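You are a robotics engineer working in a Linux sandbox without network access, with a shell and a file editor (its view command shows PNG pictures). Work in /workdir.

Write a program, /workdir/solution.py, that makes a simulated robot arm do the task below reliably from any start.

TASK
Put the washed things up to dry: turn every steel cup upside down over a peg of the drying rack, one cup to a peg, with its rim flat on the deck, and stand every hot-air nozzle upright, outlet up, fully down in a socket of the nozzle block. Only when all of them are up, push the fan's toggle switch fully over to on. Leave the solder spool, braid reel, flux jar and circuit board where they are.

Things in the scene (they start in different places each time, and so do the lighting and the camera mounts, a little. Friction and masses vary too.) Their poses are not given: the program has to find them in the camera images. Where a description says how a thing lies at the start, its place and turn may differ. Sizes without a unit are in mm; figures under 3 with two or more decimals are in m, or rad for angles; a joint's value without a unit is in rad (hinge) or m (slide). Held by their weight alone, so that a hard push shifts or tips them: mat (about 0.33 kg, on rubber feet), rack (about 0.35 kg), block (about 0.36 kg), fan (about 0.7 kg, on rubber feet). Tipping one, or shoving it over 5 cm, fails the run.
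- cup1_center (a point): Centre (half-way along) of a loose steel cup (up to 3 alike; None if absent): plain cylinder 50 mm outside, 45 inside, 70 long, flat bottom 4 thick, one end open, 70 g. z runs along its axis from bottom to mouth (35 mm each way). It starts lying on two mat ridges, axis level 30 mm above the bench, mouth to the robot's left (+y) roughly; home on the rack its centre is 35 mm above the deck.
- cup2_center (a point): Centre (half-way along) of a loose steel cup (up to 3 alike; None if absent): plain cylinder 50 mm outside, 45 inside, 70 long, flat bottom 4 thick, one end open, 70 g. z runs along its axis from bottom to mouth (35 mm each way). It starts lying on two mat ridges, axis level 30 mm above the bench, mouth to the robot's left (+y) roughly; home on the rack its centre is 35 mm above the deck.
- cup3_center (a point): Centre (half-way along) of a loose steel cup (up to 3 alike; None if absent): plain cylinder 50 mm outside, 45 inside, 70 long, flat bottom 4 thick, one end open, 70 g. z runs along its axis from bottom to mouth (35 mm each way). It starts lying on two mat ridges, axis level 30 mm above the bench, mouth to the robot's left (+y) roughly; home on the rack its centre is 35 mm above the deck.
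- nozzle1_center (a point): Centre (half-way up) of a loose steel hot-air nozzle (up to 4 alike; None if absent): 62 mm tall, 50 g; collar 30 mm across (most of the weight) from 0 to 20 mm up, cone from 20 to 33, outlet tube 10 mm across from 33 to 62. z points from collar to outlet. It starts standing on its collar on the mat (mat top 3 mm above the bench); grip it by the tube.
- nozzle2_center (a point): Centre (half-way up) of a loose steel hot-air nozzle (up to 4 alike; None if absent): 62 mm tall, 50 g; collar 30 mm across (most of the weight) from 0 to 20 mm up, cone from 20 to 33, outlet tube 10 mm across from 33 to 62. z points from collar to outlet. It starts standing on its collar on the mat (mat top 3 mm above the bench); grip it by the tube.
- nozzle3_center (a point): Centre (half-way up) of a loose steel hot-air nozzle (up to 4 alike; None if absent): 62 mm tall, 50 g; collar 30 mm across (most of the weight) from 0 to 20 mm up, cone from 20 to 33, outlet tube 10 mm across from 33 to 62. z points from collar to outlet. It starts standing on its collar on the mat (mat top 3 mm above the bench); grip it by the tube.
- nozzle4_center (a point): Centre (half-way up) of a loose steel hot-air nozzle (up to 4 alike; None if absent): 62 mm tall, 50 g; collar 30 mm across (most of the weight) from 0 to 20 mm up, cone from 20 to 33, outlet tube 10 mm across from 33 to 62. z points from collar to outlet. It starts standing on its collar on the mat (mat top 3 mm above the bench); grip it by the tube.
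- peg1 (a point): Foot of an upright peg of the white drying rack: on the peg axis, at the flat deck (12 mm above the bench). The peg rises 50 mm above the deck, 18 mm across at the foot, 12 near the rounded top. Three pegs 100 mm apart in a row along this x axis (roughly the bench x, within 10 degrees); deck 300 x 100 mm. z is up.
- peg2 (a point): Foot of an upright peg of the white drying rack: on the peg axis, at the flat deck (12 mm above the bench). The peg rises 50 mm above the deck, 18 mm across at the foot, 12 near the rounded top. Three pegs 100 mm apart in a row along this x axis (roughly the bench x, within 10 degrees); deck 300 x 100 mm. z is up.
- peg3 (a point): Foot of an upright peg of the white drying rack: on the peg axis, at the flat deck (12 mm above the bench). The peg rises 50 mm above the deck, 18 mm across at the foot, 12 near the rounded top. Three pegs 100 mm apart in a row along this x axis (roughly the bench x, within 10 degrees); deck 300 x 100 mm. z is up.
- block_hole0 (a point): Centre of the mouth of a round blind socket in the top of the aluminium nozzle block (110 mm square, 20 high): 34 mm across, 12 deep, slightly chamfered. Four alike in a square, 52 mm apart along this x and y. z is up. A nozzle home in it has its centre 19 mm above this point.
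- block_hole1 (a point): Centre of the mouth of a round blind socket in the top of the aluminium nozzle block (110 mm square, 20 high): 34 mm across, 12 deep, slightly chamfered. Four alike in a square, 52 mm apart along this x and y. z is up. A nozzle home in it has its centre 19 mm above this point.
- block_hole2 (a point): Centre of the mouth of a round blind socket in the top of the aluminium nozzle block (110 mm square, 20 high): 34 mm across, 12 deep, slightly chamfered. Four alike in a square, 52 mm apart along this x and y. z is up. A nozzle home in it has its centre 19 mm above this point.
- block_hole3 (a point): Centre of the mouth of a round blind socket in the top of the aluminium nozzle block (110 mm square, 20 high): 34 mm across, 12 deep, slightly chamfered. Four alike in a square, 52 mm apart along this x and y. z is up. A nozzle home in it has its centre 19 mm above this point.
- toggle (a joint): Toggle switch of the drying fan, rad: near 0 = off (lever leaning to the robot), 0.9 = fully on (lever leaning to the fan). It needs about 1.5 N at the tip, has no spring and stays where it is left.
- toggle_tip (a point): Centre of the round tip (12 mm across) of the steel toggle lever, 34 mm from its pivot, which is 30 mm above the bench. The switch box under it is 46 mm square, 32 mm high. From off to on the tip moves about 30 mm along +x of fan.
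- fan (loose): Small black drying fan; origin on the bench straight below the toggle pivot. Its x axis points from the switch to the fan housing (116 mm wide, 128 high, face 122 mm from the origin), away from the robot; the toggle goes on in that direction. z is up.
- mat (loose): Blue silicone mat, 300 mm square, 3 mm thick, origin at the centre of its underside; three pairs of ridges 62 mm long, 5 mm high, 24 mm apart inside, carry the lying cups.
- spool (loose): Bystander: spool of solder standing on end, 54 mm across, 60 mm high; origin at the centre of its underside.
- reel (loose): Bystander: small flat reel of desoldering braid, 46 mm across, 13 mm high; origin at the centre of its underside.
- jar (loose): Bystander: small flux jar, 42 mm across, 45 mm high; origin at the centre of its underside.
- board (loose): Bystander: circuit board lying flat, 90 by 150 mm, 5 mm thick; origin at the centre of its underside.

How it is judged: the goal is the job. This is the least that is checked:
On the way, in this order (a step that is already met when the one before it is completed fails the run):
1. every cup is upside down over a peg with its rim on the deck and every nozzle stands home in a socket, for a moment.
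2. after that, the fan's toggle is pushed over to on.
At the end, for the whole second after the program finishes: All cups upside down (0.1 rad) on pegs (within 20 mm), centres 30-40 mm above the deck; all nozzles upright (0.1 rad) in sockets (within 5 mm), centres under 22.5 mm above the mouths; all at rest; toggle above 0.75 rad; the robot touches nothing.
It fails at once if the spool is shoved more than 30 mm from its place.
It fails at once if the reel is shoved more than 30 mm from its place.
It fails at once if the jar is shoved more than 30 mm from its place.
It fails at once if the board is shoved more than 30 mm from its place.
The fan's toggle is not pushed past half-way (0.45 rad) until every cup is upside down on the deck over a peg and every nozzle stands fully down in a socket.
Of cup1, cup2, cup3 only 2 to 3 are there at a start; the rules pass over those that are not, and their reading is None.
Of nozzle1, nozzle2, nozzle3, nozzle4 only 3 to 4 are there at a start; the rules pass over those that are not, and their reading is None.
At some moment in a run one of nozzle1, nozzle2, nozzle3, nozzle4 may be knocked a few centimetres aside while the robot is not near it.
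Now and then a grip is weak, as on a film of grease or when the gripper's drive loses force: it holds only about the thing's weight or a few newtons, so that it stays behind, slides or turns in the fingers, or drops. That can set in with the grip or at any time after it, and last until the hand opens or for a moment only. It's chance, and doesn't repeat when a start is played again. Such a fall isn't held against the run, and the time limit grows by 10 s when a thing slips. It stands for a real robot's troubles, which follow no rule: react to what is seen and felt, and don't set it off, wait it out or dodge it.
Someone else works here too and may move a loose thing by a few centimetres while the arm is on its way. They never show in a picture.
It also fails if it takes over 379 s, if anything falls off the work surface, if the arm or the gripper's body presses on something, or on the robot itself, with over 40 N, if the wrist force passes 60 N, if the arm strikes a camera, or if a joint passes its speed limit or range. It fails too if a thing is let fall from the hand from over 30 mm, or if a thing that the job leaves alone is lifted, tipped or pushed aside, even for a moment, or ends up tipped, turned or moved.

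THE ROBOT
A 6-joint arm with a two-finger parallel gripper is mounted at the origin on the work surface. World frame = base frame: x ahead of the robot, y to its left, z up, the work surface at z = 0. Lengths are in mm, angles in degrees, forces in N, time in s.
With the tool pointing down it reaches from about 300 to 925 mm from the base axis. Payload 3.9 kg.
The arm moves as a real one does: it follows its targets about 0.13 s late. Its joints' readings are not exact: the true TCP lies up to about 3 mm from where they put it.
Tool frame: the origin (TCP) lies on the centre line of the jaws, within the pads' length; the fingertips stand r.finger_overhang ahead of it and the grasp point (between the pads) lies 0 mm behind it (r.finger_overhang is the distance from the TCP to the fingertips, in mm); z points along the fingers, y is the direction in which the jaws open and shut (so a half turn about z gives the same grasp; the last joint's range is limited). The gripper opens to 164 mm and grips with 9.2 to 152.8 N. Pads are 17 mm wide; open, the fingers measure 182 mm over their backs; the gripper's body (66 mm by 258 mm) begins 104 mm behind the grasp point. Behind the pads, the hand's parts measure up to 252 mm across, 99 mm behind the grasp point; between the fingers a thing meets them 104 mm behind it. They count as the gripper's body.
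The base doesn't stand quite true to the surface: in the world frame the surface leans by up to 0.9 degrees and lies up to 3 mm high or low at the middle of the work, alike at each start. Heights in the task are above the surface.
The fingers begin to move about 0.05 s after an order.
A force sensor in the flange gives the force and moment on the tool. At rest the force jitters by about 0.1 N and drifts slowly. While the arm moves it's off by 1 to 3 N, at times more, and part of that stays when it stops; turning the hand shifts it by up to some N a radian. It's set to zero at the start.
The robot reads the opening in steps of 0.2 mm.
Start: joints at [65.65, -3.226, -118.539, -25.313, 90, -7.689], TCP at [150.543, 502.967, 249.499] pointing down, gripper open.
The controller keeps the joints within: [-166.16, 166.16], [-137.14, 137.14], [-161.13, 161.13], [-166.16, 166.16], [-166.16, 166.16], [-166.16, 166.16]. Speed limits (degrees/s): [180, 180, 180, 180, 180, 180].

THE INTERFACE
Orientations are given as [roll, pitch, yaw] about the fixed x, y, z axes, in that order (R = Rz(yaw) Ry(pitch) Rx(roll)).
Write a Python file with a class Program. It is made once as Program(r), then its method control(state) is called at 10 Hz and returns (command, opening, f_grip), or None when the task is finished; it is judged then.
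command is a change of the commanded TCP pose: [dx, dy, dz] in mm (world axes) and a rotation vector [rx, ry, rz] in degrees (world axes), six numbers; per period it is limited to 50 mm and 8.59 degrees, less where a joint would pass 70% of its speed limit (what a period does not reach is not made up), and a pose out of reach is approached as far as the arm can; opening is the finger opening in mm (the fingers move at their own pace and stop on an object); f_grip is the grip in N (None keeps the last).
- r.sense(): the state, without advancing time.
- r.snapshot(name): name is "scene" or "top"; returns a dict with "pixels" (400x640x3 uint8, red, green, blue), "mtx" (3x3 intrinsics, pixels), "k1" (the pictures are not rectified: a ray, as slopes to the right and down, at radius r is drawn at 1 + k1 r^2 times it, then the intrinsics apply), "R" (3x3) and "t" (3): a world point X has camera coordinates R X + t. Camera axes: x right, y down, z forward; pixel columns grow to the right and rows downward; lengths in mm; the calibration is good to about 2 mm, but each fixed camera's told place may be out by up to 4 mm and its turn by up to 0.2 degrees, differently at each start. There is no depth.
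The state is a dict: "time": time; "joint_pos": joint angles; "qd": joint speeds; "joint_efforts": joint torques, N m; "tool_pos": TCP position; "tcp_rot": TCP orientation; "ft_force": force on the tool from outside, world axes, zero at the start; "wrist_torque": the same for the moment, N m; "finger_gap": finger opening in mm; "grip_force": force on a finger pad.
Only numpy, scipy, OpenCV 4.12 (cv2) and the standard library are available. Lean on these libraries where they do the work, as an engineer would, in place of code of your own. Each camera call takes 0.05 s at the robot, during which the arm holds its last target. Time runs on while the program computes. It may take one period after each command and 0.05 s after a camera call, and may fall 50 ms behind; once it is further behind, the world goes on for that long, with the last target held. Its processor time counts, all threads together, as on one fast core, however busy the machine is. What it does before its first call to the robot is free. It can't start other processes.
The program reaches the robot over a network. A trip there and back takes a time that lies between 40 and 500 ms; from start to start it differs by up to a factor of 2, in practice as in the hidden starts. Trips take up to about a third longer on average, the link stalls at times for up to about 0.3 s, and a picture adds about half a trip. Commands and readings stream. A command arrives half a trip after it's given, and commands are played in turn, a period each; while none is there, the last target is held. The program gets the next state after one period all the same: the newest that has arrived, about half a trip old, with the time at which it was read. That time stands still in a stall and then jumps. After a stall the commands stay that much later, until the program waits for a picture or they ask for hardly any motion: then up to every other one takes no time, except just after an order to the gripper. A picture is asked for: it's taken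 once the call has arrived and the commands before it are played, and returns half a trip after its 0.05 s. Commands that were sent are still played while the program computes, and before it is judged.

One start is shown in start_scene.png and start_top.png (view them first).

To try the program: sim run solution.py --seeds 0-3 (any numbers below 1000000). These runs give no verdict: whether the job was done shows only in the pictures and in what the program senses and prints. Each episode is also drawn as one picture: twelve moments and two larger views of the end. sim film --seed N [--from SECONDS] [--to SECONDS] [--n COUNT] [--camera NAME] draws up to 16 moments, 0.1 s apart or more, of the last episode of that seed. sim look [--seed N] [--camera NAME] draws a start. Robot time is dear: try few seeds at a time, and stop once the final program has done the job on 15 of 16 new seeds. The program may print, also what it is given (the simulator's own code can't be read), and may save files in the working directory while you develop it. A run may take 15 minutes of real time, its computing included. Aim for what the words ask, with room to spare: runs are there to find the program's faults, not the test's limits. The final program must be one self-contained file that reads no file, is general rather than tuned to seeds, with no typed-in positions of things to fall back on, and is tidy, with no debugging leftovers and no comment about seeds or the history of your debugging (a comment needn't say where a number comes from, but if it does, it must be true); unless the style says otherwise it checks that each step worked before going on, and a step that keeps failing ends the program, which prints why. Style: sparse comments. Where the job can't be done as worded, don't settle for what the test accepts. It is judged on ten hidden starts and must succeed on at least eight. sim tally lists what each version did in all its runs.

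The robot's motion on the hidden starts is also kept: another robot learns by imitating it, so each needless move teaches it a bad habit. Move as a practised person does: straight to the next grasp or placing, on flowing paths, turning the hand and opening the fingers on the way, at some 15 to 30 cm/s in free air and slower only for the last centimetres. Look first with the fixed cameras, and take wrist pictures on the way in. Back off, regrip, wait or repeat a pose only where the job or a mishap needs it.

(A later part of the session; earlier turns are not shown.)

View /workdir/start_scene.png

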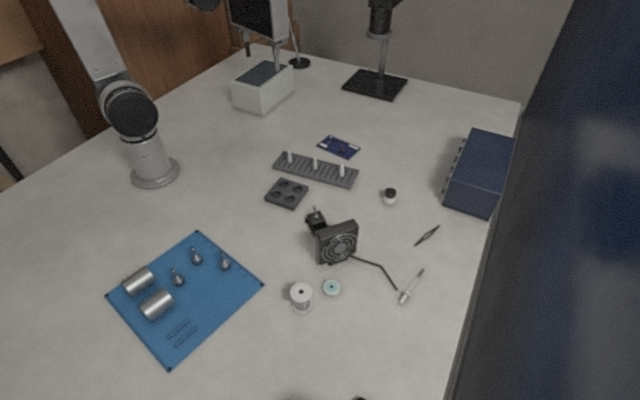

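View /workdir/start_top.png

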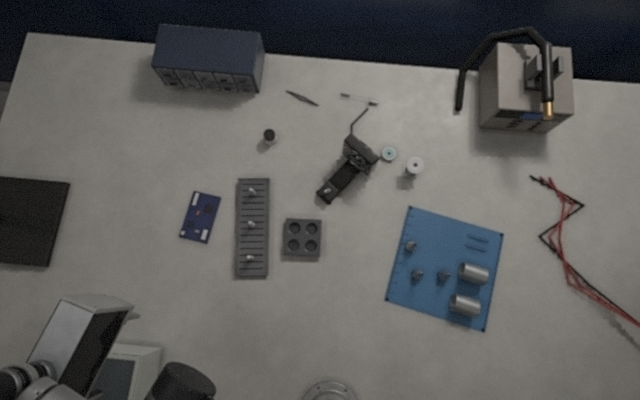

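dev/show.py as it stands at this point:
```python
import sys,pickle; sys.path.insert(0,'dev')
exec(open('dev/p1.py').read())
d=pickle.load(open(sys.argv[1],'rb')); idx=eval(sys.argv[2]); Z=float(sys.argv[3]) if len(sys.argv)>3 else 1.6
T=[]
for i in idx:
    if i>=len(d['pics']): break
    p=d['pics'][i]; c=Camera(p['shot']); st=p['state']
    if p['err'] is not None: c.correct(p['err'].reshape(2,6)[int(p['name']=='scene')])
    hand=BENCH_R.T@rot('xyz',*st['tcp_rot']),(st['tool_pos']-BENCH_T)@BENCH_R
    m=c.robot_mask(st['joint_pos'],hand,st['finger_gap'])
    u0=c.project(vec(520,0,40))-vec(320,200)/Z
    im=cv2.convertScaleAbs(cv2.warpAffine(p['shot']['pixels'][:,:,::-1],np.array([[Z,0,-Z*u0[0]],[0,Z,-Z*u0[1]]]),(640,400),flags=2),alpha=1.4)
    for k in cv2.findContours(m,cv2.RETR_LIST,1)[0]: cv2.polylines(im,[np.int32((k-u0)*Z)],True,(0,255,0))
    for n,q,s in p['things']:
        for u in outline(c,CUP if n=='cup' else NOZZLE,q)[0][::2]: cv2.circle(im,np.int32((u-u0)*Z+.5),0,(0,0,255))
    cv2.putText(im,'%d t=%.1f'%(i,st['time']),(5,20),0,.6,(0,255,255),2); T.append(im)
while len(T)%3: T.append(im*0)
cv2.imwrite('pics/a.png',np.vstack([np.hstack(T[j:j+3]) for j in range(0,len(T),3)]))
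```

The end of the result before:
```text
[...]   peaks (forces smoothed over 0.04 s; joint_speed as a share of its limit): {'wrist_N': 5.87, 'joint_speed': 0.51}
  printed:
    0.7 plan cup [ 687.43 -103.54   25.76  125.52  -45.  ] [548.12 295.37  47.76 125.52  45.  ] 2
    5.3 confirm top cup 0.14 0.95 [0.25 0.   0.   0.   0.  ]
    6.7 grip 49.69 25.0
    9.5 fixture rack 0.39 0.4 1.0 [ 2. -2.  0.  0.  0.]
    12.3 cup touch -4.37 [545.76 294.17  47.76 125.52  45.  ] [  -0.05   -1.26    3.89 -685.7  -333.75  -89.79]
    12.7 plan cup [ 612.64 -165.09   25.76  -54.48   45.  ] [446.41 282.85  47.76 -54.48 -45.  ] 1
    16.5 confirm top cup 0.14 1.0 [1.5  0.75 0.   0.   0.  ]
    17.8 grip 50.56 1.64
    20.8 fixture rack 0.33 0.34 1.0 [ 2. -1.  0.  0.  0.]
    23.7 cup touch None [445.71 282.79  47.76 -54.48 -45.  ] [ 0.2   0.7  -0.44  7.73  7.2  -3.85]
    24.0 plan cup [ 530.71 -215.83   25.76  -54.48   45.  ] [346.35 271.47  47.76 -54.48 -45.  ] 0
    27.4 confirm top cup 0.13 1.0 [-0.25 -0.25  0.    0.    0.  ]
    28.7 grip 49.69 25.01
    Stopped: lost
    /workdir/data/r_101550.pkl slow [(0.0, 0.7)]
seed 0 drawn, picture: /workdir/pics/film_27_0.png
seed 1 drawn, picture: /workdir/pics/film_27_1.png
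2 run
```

```bash
cd /workdir; cat > dev/tl.py <<'E'
import sys,pickle,numpy as np
np.set_printoptions(precision=1,suppress=True,linewidth=200)
d=pickle.load(open(sys.argv[1],'rb'))
for st,p,o,g in d['log']:
    if float(sys.argv[2])<=st['time']<=float(sys.argv[3]): print('%.2f'%st['time'],p,st['tool_pos'],st['ft_force'],(st['wrist_torque']*1000).round(),'%.1f %.1f'%(st['finger_gap'],st['grip_force']),o,g)
E
python3 dev/tl.py data/r_101550.pkl 28 31.5; echo; python3 dev/tl.py data/r_101550.pkl 17 24.5 | awk 'NR%3==0'; echo;  python3 dev/tl.py data/r_79029.pkl 36 42.6;  python3 dev/show.py data/r_101550.pkl "range(6,14)" 2.2; cp pics/a.png pics/b.png; python3 dev/show.py data/r_79029.pkl "range(8,14)" 2.6
```

View /workdir/pics/a.png

View /workdir/pics/b.png

```text
28.01 [ 530.  -215.3   28.7  -54.5   45. ] [ 541.7 -232.    74.8] [-5.8  0.9  2.4] [-1387.  -897.   -41.] 74.0 0.0 74 10.0
28.09 [ 529.9 -215.2   25.8  -54.5   45. ] [ 538.2 -227.3   66.7] [-6.   1.9  1.9] [-1371.  -909.   -41.] 74.0 0.0 74 10.0
28.21 [ 529.9 -215.2   25.8  -54.5   45. ] [ 534.2 -221.6   54.7] [-6.7  2.4  1.4] [-1352.  -871.   -37.] 74.0 0.0 0.0 25.0
28.31 [ 529.9 -215.2   25.8  -54.5   45. ] [ 532.  -218.4   44. ] [-6.7  1.9  1.3] [-1383.  -896.   -52.] 74.0 0.0 0.0 25.0
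28.40 [ 529.9 -215.2   25.8  -54.5   45. ] [ 530.6 -216.5   34.9] [-6.3  1.5  0.1] [-1458.  -964.   -44.] 74.0 0.0 0.0 25.0
28.51 [ 529.9 -215.2   25.8  -54.5   45. ] [ 529.9 -215.5   28.4] [-6.1  1.6  0.9] [-1466.  -957.   -39.] 72.9 0.0 0.0 25.0
28.60 [ 529.9 -215.2   25.8  -54.5   45. ] [ 529.9 -215.4   26.7] [-6.2  1.3  1.2] [-1427.  -940.   -54.] 62.5 0.0 0.0 25.0
28.70 [ 529.9 -215.2   28.8  -54.5   45. ] [ 530.5 -214.9   26.4] [-6.   2.1  1.1] [-1298.  -952.  -150.] 49.7 25.0 0.0 25.0
28.81 [ 529.9 -215.2   37.9  -54.5   45. ] [ 530.5 -214.9   26.3] [-5.7  1.9  2.9] [-1041.  -860.  -225.] 49.7 25.0 0.0 25.0
28.90 [ 529.9 -215.2   53.2  -54.5   45. ] [ 530.4 -215.    26.3] [-5.4  2.3  2.4] [-1114.  -943.  -257.] 49.9 14.0 0.0 25.0
29.00 [ 529.9 -215.2   74.4  -54.5   45. ] [ 530.3 -215.    26.1] [-5.1  2.7  1.4] [-1206. -1129.  -317.] 49.9 3.4 0.0 25.0
29.07 [ 528.9 -212.1   95.4  -54.5   44.4] [ 530.  -214.8   26.2] [-4.3  2.3  0.3] [-1368. -1218.  -300.] 49.9 3.3 0.0 25.0
29.19 [ 525.9 -202.4  112.   -54.5   42.6] [ 528.7 -214.2   31.9] [-6.2  1.9 -1.2] [-1474. -1134.  -159.] 49.9 3.3 0.0 25.0
29.29 [ 520.7 -185.8  125.   -54.5   39.4] [ 529.1 -214.5   43.9] [-7.1  1.3 -1.1] [-1515. -1052.   -82.] 49.9 3.3 0.0 25.0
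29.39 [ 513.3 -162.5  134.   -54.5   35. ] [ 529.4 -214.8   61.4] [-6.1  1.5 -0.1] [-1391. -1019.  -120.] 39.7 0.4 0.0 25.0
29.49 [ 508.4 -147.2  136.7  -54.5   32.2] [ 529.1 -213.6   81.6] [-6.7  0.3 -0. ] [-1532.  -952.    -7.] 10.6 0.0 0.0 25.0
29.58 [ 506.  -139.6  138.   -54.5   30.8] [ 528.2 -208.9   99.6] [-4.7 -1.2  0.8] [-1490.  -932.   -16.] 1.5 0.0 0.0 25.0
29.69 [ 506.  -139.6  138.   -54.5   30.8] [ 524.3 -196.1  116.6] [-5.8 -0.7  0.6] [-1454.  -890.   -21.] 0.4 0.0 0.0 25.0
29.80 [ 506.  -139.6  138.   -54.5   30.8] [ 518.6 -175.8  129.2] [-7.3  2.3  1.9] [-1050.  -700.   -72.] 0.4 0.0 0.0 25.0
29.90 [ 506.  -139.6  138.   -54.5   30.8] [ 513.  -157.5  135.7] [-7.5  4.4  2. ] [-823. -600. -102.] 0.4 0.0 0.0 25.0
30.00 [ 506.  -139.6  138.   -54.5   30.8] [ 508.8 -145.5  138.3] [-7.7  4.9  1.6] [-773. -545. -104.] 0.4 0.0 0.0 25.0
30.10 [ 506.  -139.6  138.   -54.5   30.8] [ 507.1 -140.9  139. ] [-7.9  3.5  1.6] [-902. -612.  -99.] 0.4 0.0 0.0 25.0
30.21 [ 506.  -139.6  138.   -54.5   30.8] [ 506.4 -140.   138.5] [-7.1  3.   0.6] [-993. -648.  -74.] 0.4 0.0 0.0 25.0
30.29 [ 506.  -139.6  138.   -54.5   30.8] [ 506.2 -139.8  138.2] [-6.9  2.4  1.1] [-1015.  -657.   -73.] 0.4 0.0 0.0 25.0
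30.40 [ 506.  -139.6  138.   -54.5   30.8] [ 506.1 -139.8  138.1] [-6.8  3.1  0.8] [-1006.  -652.   -68.] 0.4 0.0 0.0 25.0
30.50 [ 506.  -139.6  138.   -54.5   30.8] [ 506.  -139.7  138.1] [-6.9  3.1  1.1] [-1013.  -649.   -81.] 0.4 0.0 0.0 25.0
30.60 [ 506.  -139.6  138.   -54.5   30.8] [ 506.  -139.6  138. ] [-6.7  3.2  0.9] [-1006.  -654.   -65.] 0.4 0.0 0.0 25.0
30.71 [ 506.  -139.6  138.   -54.5   30.8] [ 506.  -139.6  138.1] [-6.9  3.   1.2] [-1017.  -666.   -76.] 0.4 0.0 0.0 25.0

17.27 [ 612.7 -163.2   25.8  -54.5   45. ] [ 616.5 -169.9   54.4] [-7.   1.6  1.2] [-1417.  -907.   -34.] 74.0 0.0 0.0 25.0
17.59 [ 612.7 -163.2   25.8  -54.5   45. ] [ 612.7 -163.4   28.6] [-6.3  2.1  0.5] [-1464.  -966.   -61.] 73.3 0.0 0.0 25.0
17.88 [ 612.7 -163.2   38.3  -54.5   45. ] [ 612.8 -163.3   26.3] [-8.2  0.7  4.1] [-1275.  -346.   342.] 49.7 25.0 0.0 25.0
18.18 [ 611.3 -159.6   96.5  -54.5   44.3] [ 612.4 -163.    26.5] [-6.   1.4 -0. ] [-1602. -1070.   -59.] 49.7 25.0 0.0 25.0
18.49 [ 592.1 -108.3  134.4  -54.5   33.9] [ 612.4 -162.7   64.1] [-6.9  1.3 -0. ] [-1578. -1034.   -37.] 49.7 25.0 0.0 25.0
18.78 [563.4 -31.3 140.  -54.5  18.4] [ 606.3 -142.4  117.7] [-7.1  0.8  2. ] [-1427.  -910.   -53.] 49.7 25.0 0.0 25.0
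19.05 [534.5  46.  140.  -54.5   2.9] [585.8 -84.2 138.8] [-6.9  2.5  0.7] [-1003.  -682.   -99.] 49.7 25.0 0.0 25.0
19.38 [505.6 123.3 140.  -54.5 -12.7] [553.2   2.3 140.6] [-7.7  3.2  0.2] [-425. -243.  -90.] 49.7 25.0 0.0 25.0
19.68 [476.8 200.6 139.5 -54.5 -28.3] [524.6  77.7 140.2] [-10.2   3.6   0.3] [ 117.  116. -121.] 49.7 25.0 0.0 25.0
19.98 [451.9 267.2 129.3 -54.5 -41.7] [494.6 157.  140.8] [-10.6   5.7  -1.6] [ 713.  496. -119.] 49.7 25.0 0.0 25.0
20.29 [445.8 283.5 111.8 -54.5 -45. ] [464.4 234.2 136.3] [-10.3   7.9  -3.4] [1336.  870. -118.] 49.7 25.0 0.0 25.0
21.43 [445.7 282.8  98.1 -54.5 -45. ] [445.8 283.6 111.9] [-9.7  6.  -3.9] [1493. 1007. -129.] 49.7 25.0 0.0 10.0
21.71 [445.7 282.8  65.1 -54.5 -45. ] [446.3 284.  109.1] [-10.4   6.3  -2.4] [1404.  955. -113.] 49.9 10.0 0.0 10.0
22.00 [445.7 282.8  50.9 -54.5 -45. ] [445.8 283.5  84.1] [-9.8  6.2 -3.8] [1467. 1000. -125.] 49.9 10.0 0.0 10.0
22.32 [445.7 282.8  46.3 -54.5 -45. ] [445.5 283.1  55.3] [-9.7  5.9 -4.6] [1530. 1048. -114.] 49.9 10.0 0.0 10.0
22.60 [445.7 282.8  46.3 -54.5 -45. ] [445.9 283.1  49. ] [-10.1   7.   -3.5] [1486. 1016. -126.] 49.9 10.0 0.0 10.0
22.90 [445.7 282.8  45.  -54.5 -45. ] [445.8 283.   46.6] [-9.5  6.6 -3.6] [1482. 1011. -117.] 49.9 10.0 0.0 10.0
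23.23 [445.7 282.8  42.1 -54.5 -45. ] [445.8 282.9  46.2] [-9.4  6.5 -3.4] [1466. 1001. -108.] 49.9 10.0 0.0 10.0
23.52 [445.7 282.8  41.8 -54.5 -45. ] [445.8 282.9  43.7] [-9.8  6.6 -3.7] [1474.  993. -122.] 49.9 10.0 0.0 10.0
23.82 [445.7 282.8  41.8 -54.5 -45. ] [445.8 282.9  42. ] [-9.2  6.1 -3.9] [1493. 1019. -113.] 49.9 10.0 74 10.0
24.11 [445.7 282.8  54.2 -54.5 -45. ] [445.8 283.   42. ] [-9.6  6.4 -3.5] [1386.  943. -127.] 59.0 0.0 74 10.0
24.42 [445.8 282.4 101.1 -54.5 -44.9] [445.7 282.8  42.7] [-9.6  6.7 -4.4] [1457.  959.  -92.] 74.0 0.0 74 10.0

36.08 [423.4 -94.7  61.  135.    0. ] [423.7 -94.7  84.8] [-7.9 -2.6  1.4] [-108.  268.  -13.] 34.1 0.0 0.0 25.0
36.15 [423.4 -94.7  61.  135.    0. ] [423.7 -94.7  79.5] [-8.5 -2.7  1.1] [-99. 257. -26.] 34.1 0.0 0.0 25.0
36.27 [423.4 -94.7  61.  135.    0. ] [423.5 -94.7  69.8] [-8.8 -2.9 -0.4] [-106.  268.  -10.] 34.1 0.0 0.0 25.0
36.38 [423.4 -94.7  61.  135.    0. ] [423.2 -94.6  63.7] [-8.4 -3.2 -0.1] [-113.  283.   -8.] 34.1 0.0 0.0 25.0
36.48 [423.4 -94.7  61.  135.    0. ] [423.3 -94.6  61.6] [-7.9 -2.5 -0.1] [-96. 281. -20.] 25.8 0.0 0.0 25.0
36.56 [423.4 -94.7  61.  135.    0. ] [423.4 -94.7  61.3] [-7.9 -2.6  0.1] [-95. 263. -17.] 14.3 0.0 0.0 25.0
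36.63 [423.4 -94.7  64.2 135.    0. ] [423.5 -94.7  61.3] [-8.5 -2.7  0.1] [-126.  284.  -16.] 9.1 25.0 0.0 25.0
36.77 [423.4 -94.7  73.9 135.    0. ] [423.5 -94.6  61.2] [-8.4 -2.5 -0.2] [-101.  287.  -20.] 9.1 25.0 0.0 25.0
36.87 [423.4 -94.7  89.9 135.    0. ] [423.5 -94.7  61.2] [-8.6 -2.7 -0.2] [-107.  273.  -21.] 9.1 25.0 0.0 25.0
36.97 [423.4 -94.7 107.7 135.    0. ] [423.4 -94.7  61.2] [-8.5 -2.6 -0.2] [-94. 286. -20.] 9.1 25.0 0.0 25.0
37.05 [423.7 -94.  119.5 135.    0. ] [423.1 -94.5  61.5] [-7.9 -3.  -0.5] [-105.  236.  -17.] 9.1 25.0 0.0 25.0
37.17 [426.8 -86.1 127.  135.    0. ] [422.2 -94.1  65.8] [-8.3 -3.  -2.1] [-104.  266.  -12.] 9.1 25.0 0.0 25.0
37.25 [432.7 -70.9 132.5 135.    0. ] [422.3 -94.2  74.1] [-8.  -3.1 -2. ] [-105.  251.  -14.] 9.1 25.0 0.0 25.0
37.36 [441.2 -49.2 136.4 135.    0. ] [422.7 -94.3  90. ] [-7.6 -2.7 -1. ] [-100.  260.  -10.] 9.1 25.0 0.0 25.0
37.47 [451.2 -23.5 138.7 135.    0. ] [423.1 -94.5 106.9] [-8.7 -3.4 -0.6] [-205.  309.  -19.] 9.1 25.0 0.0 25.0
37.58 [461.4   2.4 139.7 135.    0. ] [424.5 -91.2 119.2] [-8.9 -5.1 -0.2] [-304.  342.  -18.] 9.1 25.0 0.0 25.0
37.66 [471.5  28.4 140.  135.    0. ] [427.3 -83.8 125.7] [-9.1 -4.7  0.1] [-234.  319.    2.] 9.1 25.0 0.0 25.0
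37.75 [481.6  54.3 139.8 135.    0. ] [432.  -72.  130.7] [-8.5 -5.  -0.3] [-292.  334.   -7.] 9.1 25.0 0.0 25.0
37.87 [491.7  80.2 138.8 135.    0. ] [441.1 -49.5 135.5] [-9.4 -4.5  0.2] [-235.  302.   -3.] 9.1 25.0 0.0 25.0
37.98 [501.8 106.  136.1 135.    0. ] [451.6 -23.4 138.4] [-7.6 -3.9  0. ] [-157.  255.  -14.] 9.1 25.0 0.0 25.0
38.06 [511.4 130.5 130.7 135.    0. ] [460.   -2.2 139.5] [-8.5 -2.9 -0.8] [-126.  272.  -12.] 9.1 25.0 0.0 25.0
38.16 [518.5 148.8 122.7 135.    0. ] [470.   23.6 140. ] [-9.1 -3.  -0.3] [-121.  270.  -20.] 9.1 25.0 0.0 25.0
38.25 [522.8 159.8 112.1 135.    0. ] [479.4  47.3 139.9] [-9.1 -3.7 -0.4] [-122.  263.   -3.] 9.1 25.0 0.0 25.0
38.35 [524.  162.8 103.2 135.    0. ] [489.2  73.1 138.7] [-8.3 -3.1  0.6] [-112.  287.  -15.] 9.1 25.0 0.0 25.0
38.48 [524.1 163.2 100.  135.    0. ] [501.6 105.  135.2] [-8.  -2.7  0.1] [-97. 237.  -8.] 9.1 25.0 0.0 25.0
38.52 [524.1 163.2  99.  135.    0. ] [505.6 115.2 133.3] [-8.1 -2.1  0.8] [ 24. 226.  -2.] 9.1 25.0 0.0 25.0
39.51 [524.1 163.2  95.9 135.    0. ] [524.2 163.3 100.2] [-8.3 -2.4 -0.3] [-97. 274. -12.] 9.1 25.0 0.0 10.0
39.62 [524.1 163.2  87.3 135.    0. ] [524.2 163.3 100.2] [-8.  -2.6  0.3] [-91. 270. -24.] 9.1 25.0 0.0 10.0
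39.72 [524.1 163.2  81.9 135.    0. ] [524.2 163.3 100.1] [-8.5 -2.4  0.1] [-95. 286. -22.] 9.1 25.0 0.0 10.0
39.81 [524.1 163.2  80.5 135.    0. ] [524.3 163.4  99.9] [-8.4 -2.6 -0. ] [-96. 290. -18.] 9.5 10.0 0.0 10.0
39.89 [524.1 163.2  79.2 135.    0. ] [524.3 163.3  98.9] [-8.2 -2.6  0.5] [-88. 275. -24.] 9.5 10.0 0.0 10.0
40.02 [524.1 163.2  78.  135.    0. ] [524.5 163.4  93.9] [-7.9 -2.7  0.5] [-102.  257.  -21.] 9.5 10.0 0.0 10.0
40.11 [524.1 163.2  76.7 135.    0. ] [524.1 163.3  87.6] [-8.5 -3.  -0.5] [-103.  282.  -20.] 9.5 10.0 0.0 10.0
40.17 [524.1 163.2  75.4 135.    0. ] [523.9 163.3  83.9] [-7.7 -2.3 -0.5] [-92. 271. -16.] 9.5 10.0 0.0 10.0
40.31 [524.1 163.2  74.2 135.    0. ] [524.1 163.3  80.8] [-8.2 -2.6 -0.5] [-98. 274. -12.] 9.5 10.0 0.0 10.0
40.38 [524.1 163.2  72.9 135.    0. ] [524.2 163.3  79.8] [-7.9 -2.5 -0.2] [-94. 266. -11.] 9.5 10.0 0.0 10.0
40.52 [524.1 163.2  71.7 135.    0. ] [524.2 163.3  78.1] [-8.2 -2.6  0.2] [-101.  288.  -31.] 9.5 10.0 0.0 10.0
40.59 [524.1 163.2  70.4 135.    0. ] [524.3 163.3  77.2] [-8.  -2.4 -0.2] [-74. 267. -19.] 9.5 10.0 0.0 10.0
40.72 [524.1 163.2  70.4 135.    0. ] [524.6 163.4  75.9] [-10.5  -2.4   7.3] [-21. 888. -29.] 9.5 10.0 0.0 10.0
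40.82 [524.1 163.2  70.4 135.    0. ] [525.5 163.7  75.7] [-13.3  -1.3  17.1] [  98. 1695.  -38.] 9.5 10.0 0.0 10.0
40.88 [524.1 163.2  70.4 135.    0. ] [526.1 163.8  75.6] [-14.5  -1.3  21.1] [ 107. 1895.  -20.] 9.5 10.0 0.0 10.0
41.00 [524.1 163.2  70.4 135.    0. ] [526.5 163.9  74.6] [-15.8  -2.1  22.7] [  -4. 2208.  -24.] 9.5 10.1 0.0 10.0
41.12 [524.1 163.2  70.4 135.    0. ] [526.3 163.9  73.2] [-14.7  -0.9  20.8] [ 263. 1916.  -28.] 9.5 10.0 0.0 10.0
41.21 [524.1 163.2  70.4 135.    0. ] [526.2 164.   72.9] [-13.8  -1.3  19.8] [ 290. 1777.  -19.] 9.5 10.0 0.0 10.0
41.30 [524.1 163.2  70.4 135.    0. ] [526.3 164.   72.8] [-13.7  -1.1  19.9] [ 252. 1789.  -23.] 9.5 10.0 0.0 10.0
41.41 [524.1 163.2  71.5 135.    0. ] [526.3 164.1  72.9] [-13.7  -1.1  20.3] [ 255. 1781.  -20.] 9.5 10.0 0.0 10.0
41.52 [523.6 163.2  72.9 135.    0. ] [526.3 164.   72.8] [-13.6  -1.1  20. ] [ 245. 1783.  -17.] 9.5 10.0 0.0 10.0
41.56 [521.7 163.5  72.9 135.    0. ] [526.3 164.   72.9] [-13.8  -1.3  20.2] [ 248. 1784.  -12.] 9.5 10.0 0.0 10.0
41.70 [520.7 163.6  72.9 135.    0. ] [526.3 164.   72.9] [-13.5  -1.2  20.1] [ 254. 1805.  -19.] 9.5 10.0 0.0 10.0
41.79 [520.7 163.6  72.9 135.    0. ] [526.3 164.   72.9] [-13.9  -1.2  20. ] [ 254. 1789.  -15.] 9.5 10.0 0.0 10.0
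41.91 [520.7 163.6  72.9 135.    0. ] [525.8 163.9  72.9] [-9.8 -1.7 11.1] [193. 719. -16.] 9.5 10.0 0.0 10.0
41.98 [520.7 163.6  72.9 135.    0. ] [525.2 163.8  73.1] [-6.8 -2.5  4.9] [28.  9. -4.] 9.5 10.0 0.0 10.0
42.12 [520.7 163.6  72.9 135.    0. ] [521.9 163.6  72.3] [-7.5 -2.7 -0.9] [-50. 170. -13.] 9.5 10.0 0.0 10.0
42.20 [520.7 163.6  72.9 135.    0. ] [521.  163.6  72.5] [-7.1 -2.2 -1. ] [-14.  28.  -7.] 9.5 10.0 0.0 10.0
42.32 [520.7 163.6  72.9 135.    0. ] [520.7 163.7  72.7] [-6.8 -2.8 -1.1] [-1. -0.  1.] 9.5 10.0 0.0 10.0
42.42 [520.7 163.6  72.9 135.    0. ] [520.6 163.7  72.8] [-7.2 -2.7 -1.1] [ 2. -6. -8.] 9.5 10.0 0.0 10.0
42.48 [520.7 163.6  74.  135.    0. ] [520.6 163.7  72.8] [-6.6 -2.8 -1. ] [ 14.   8. -10.] 9.5 10.0 0.0 10.0
42.58 [521.  163.3  75.4 135.    0. ] [520.7 163.7  72.9] [-7.  -2.6 -0.7] [ 5. 22. -8.] 9.5 10.0 0.0 10.0
```

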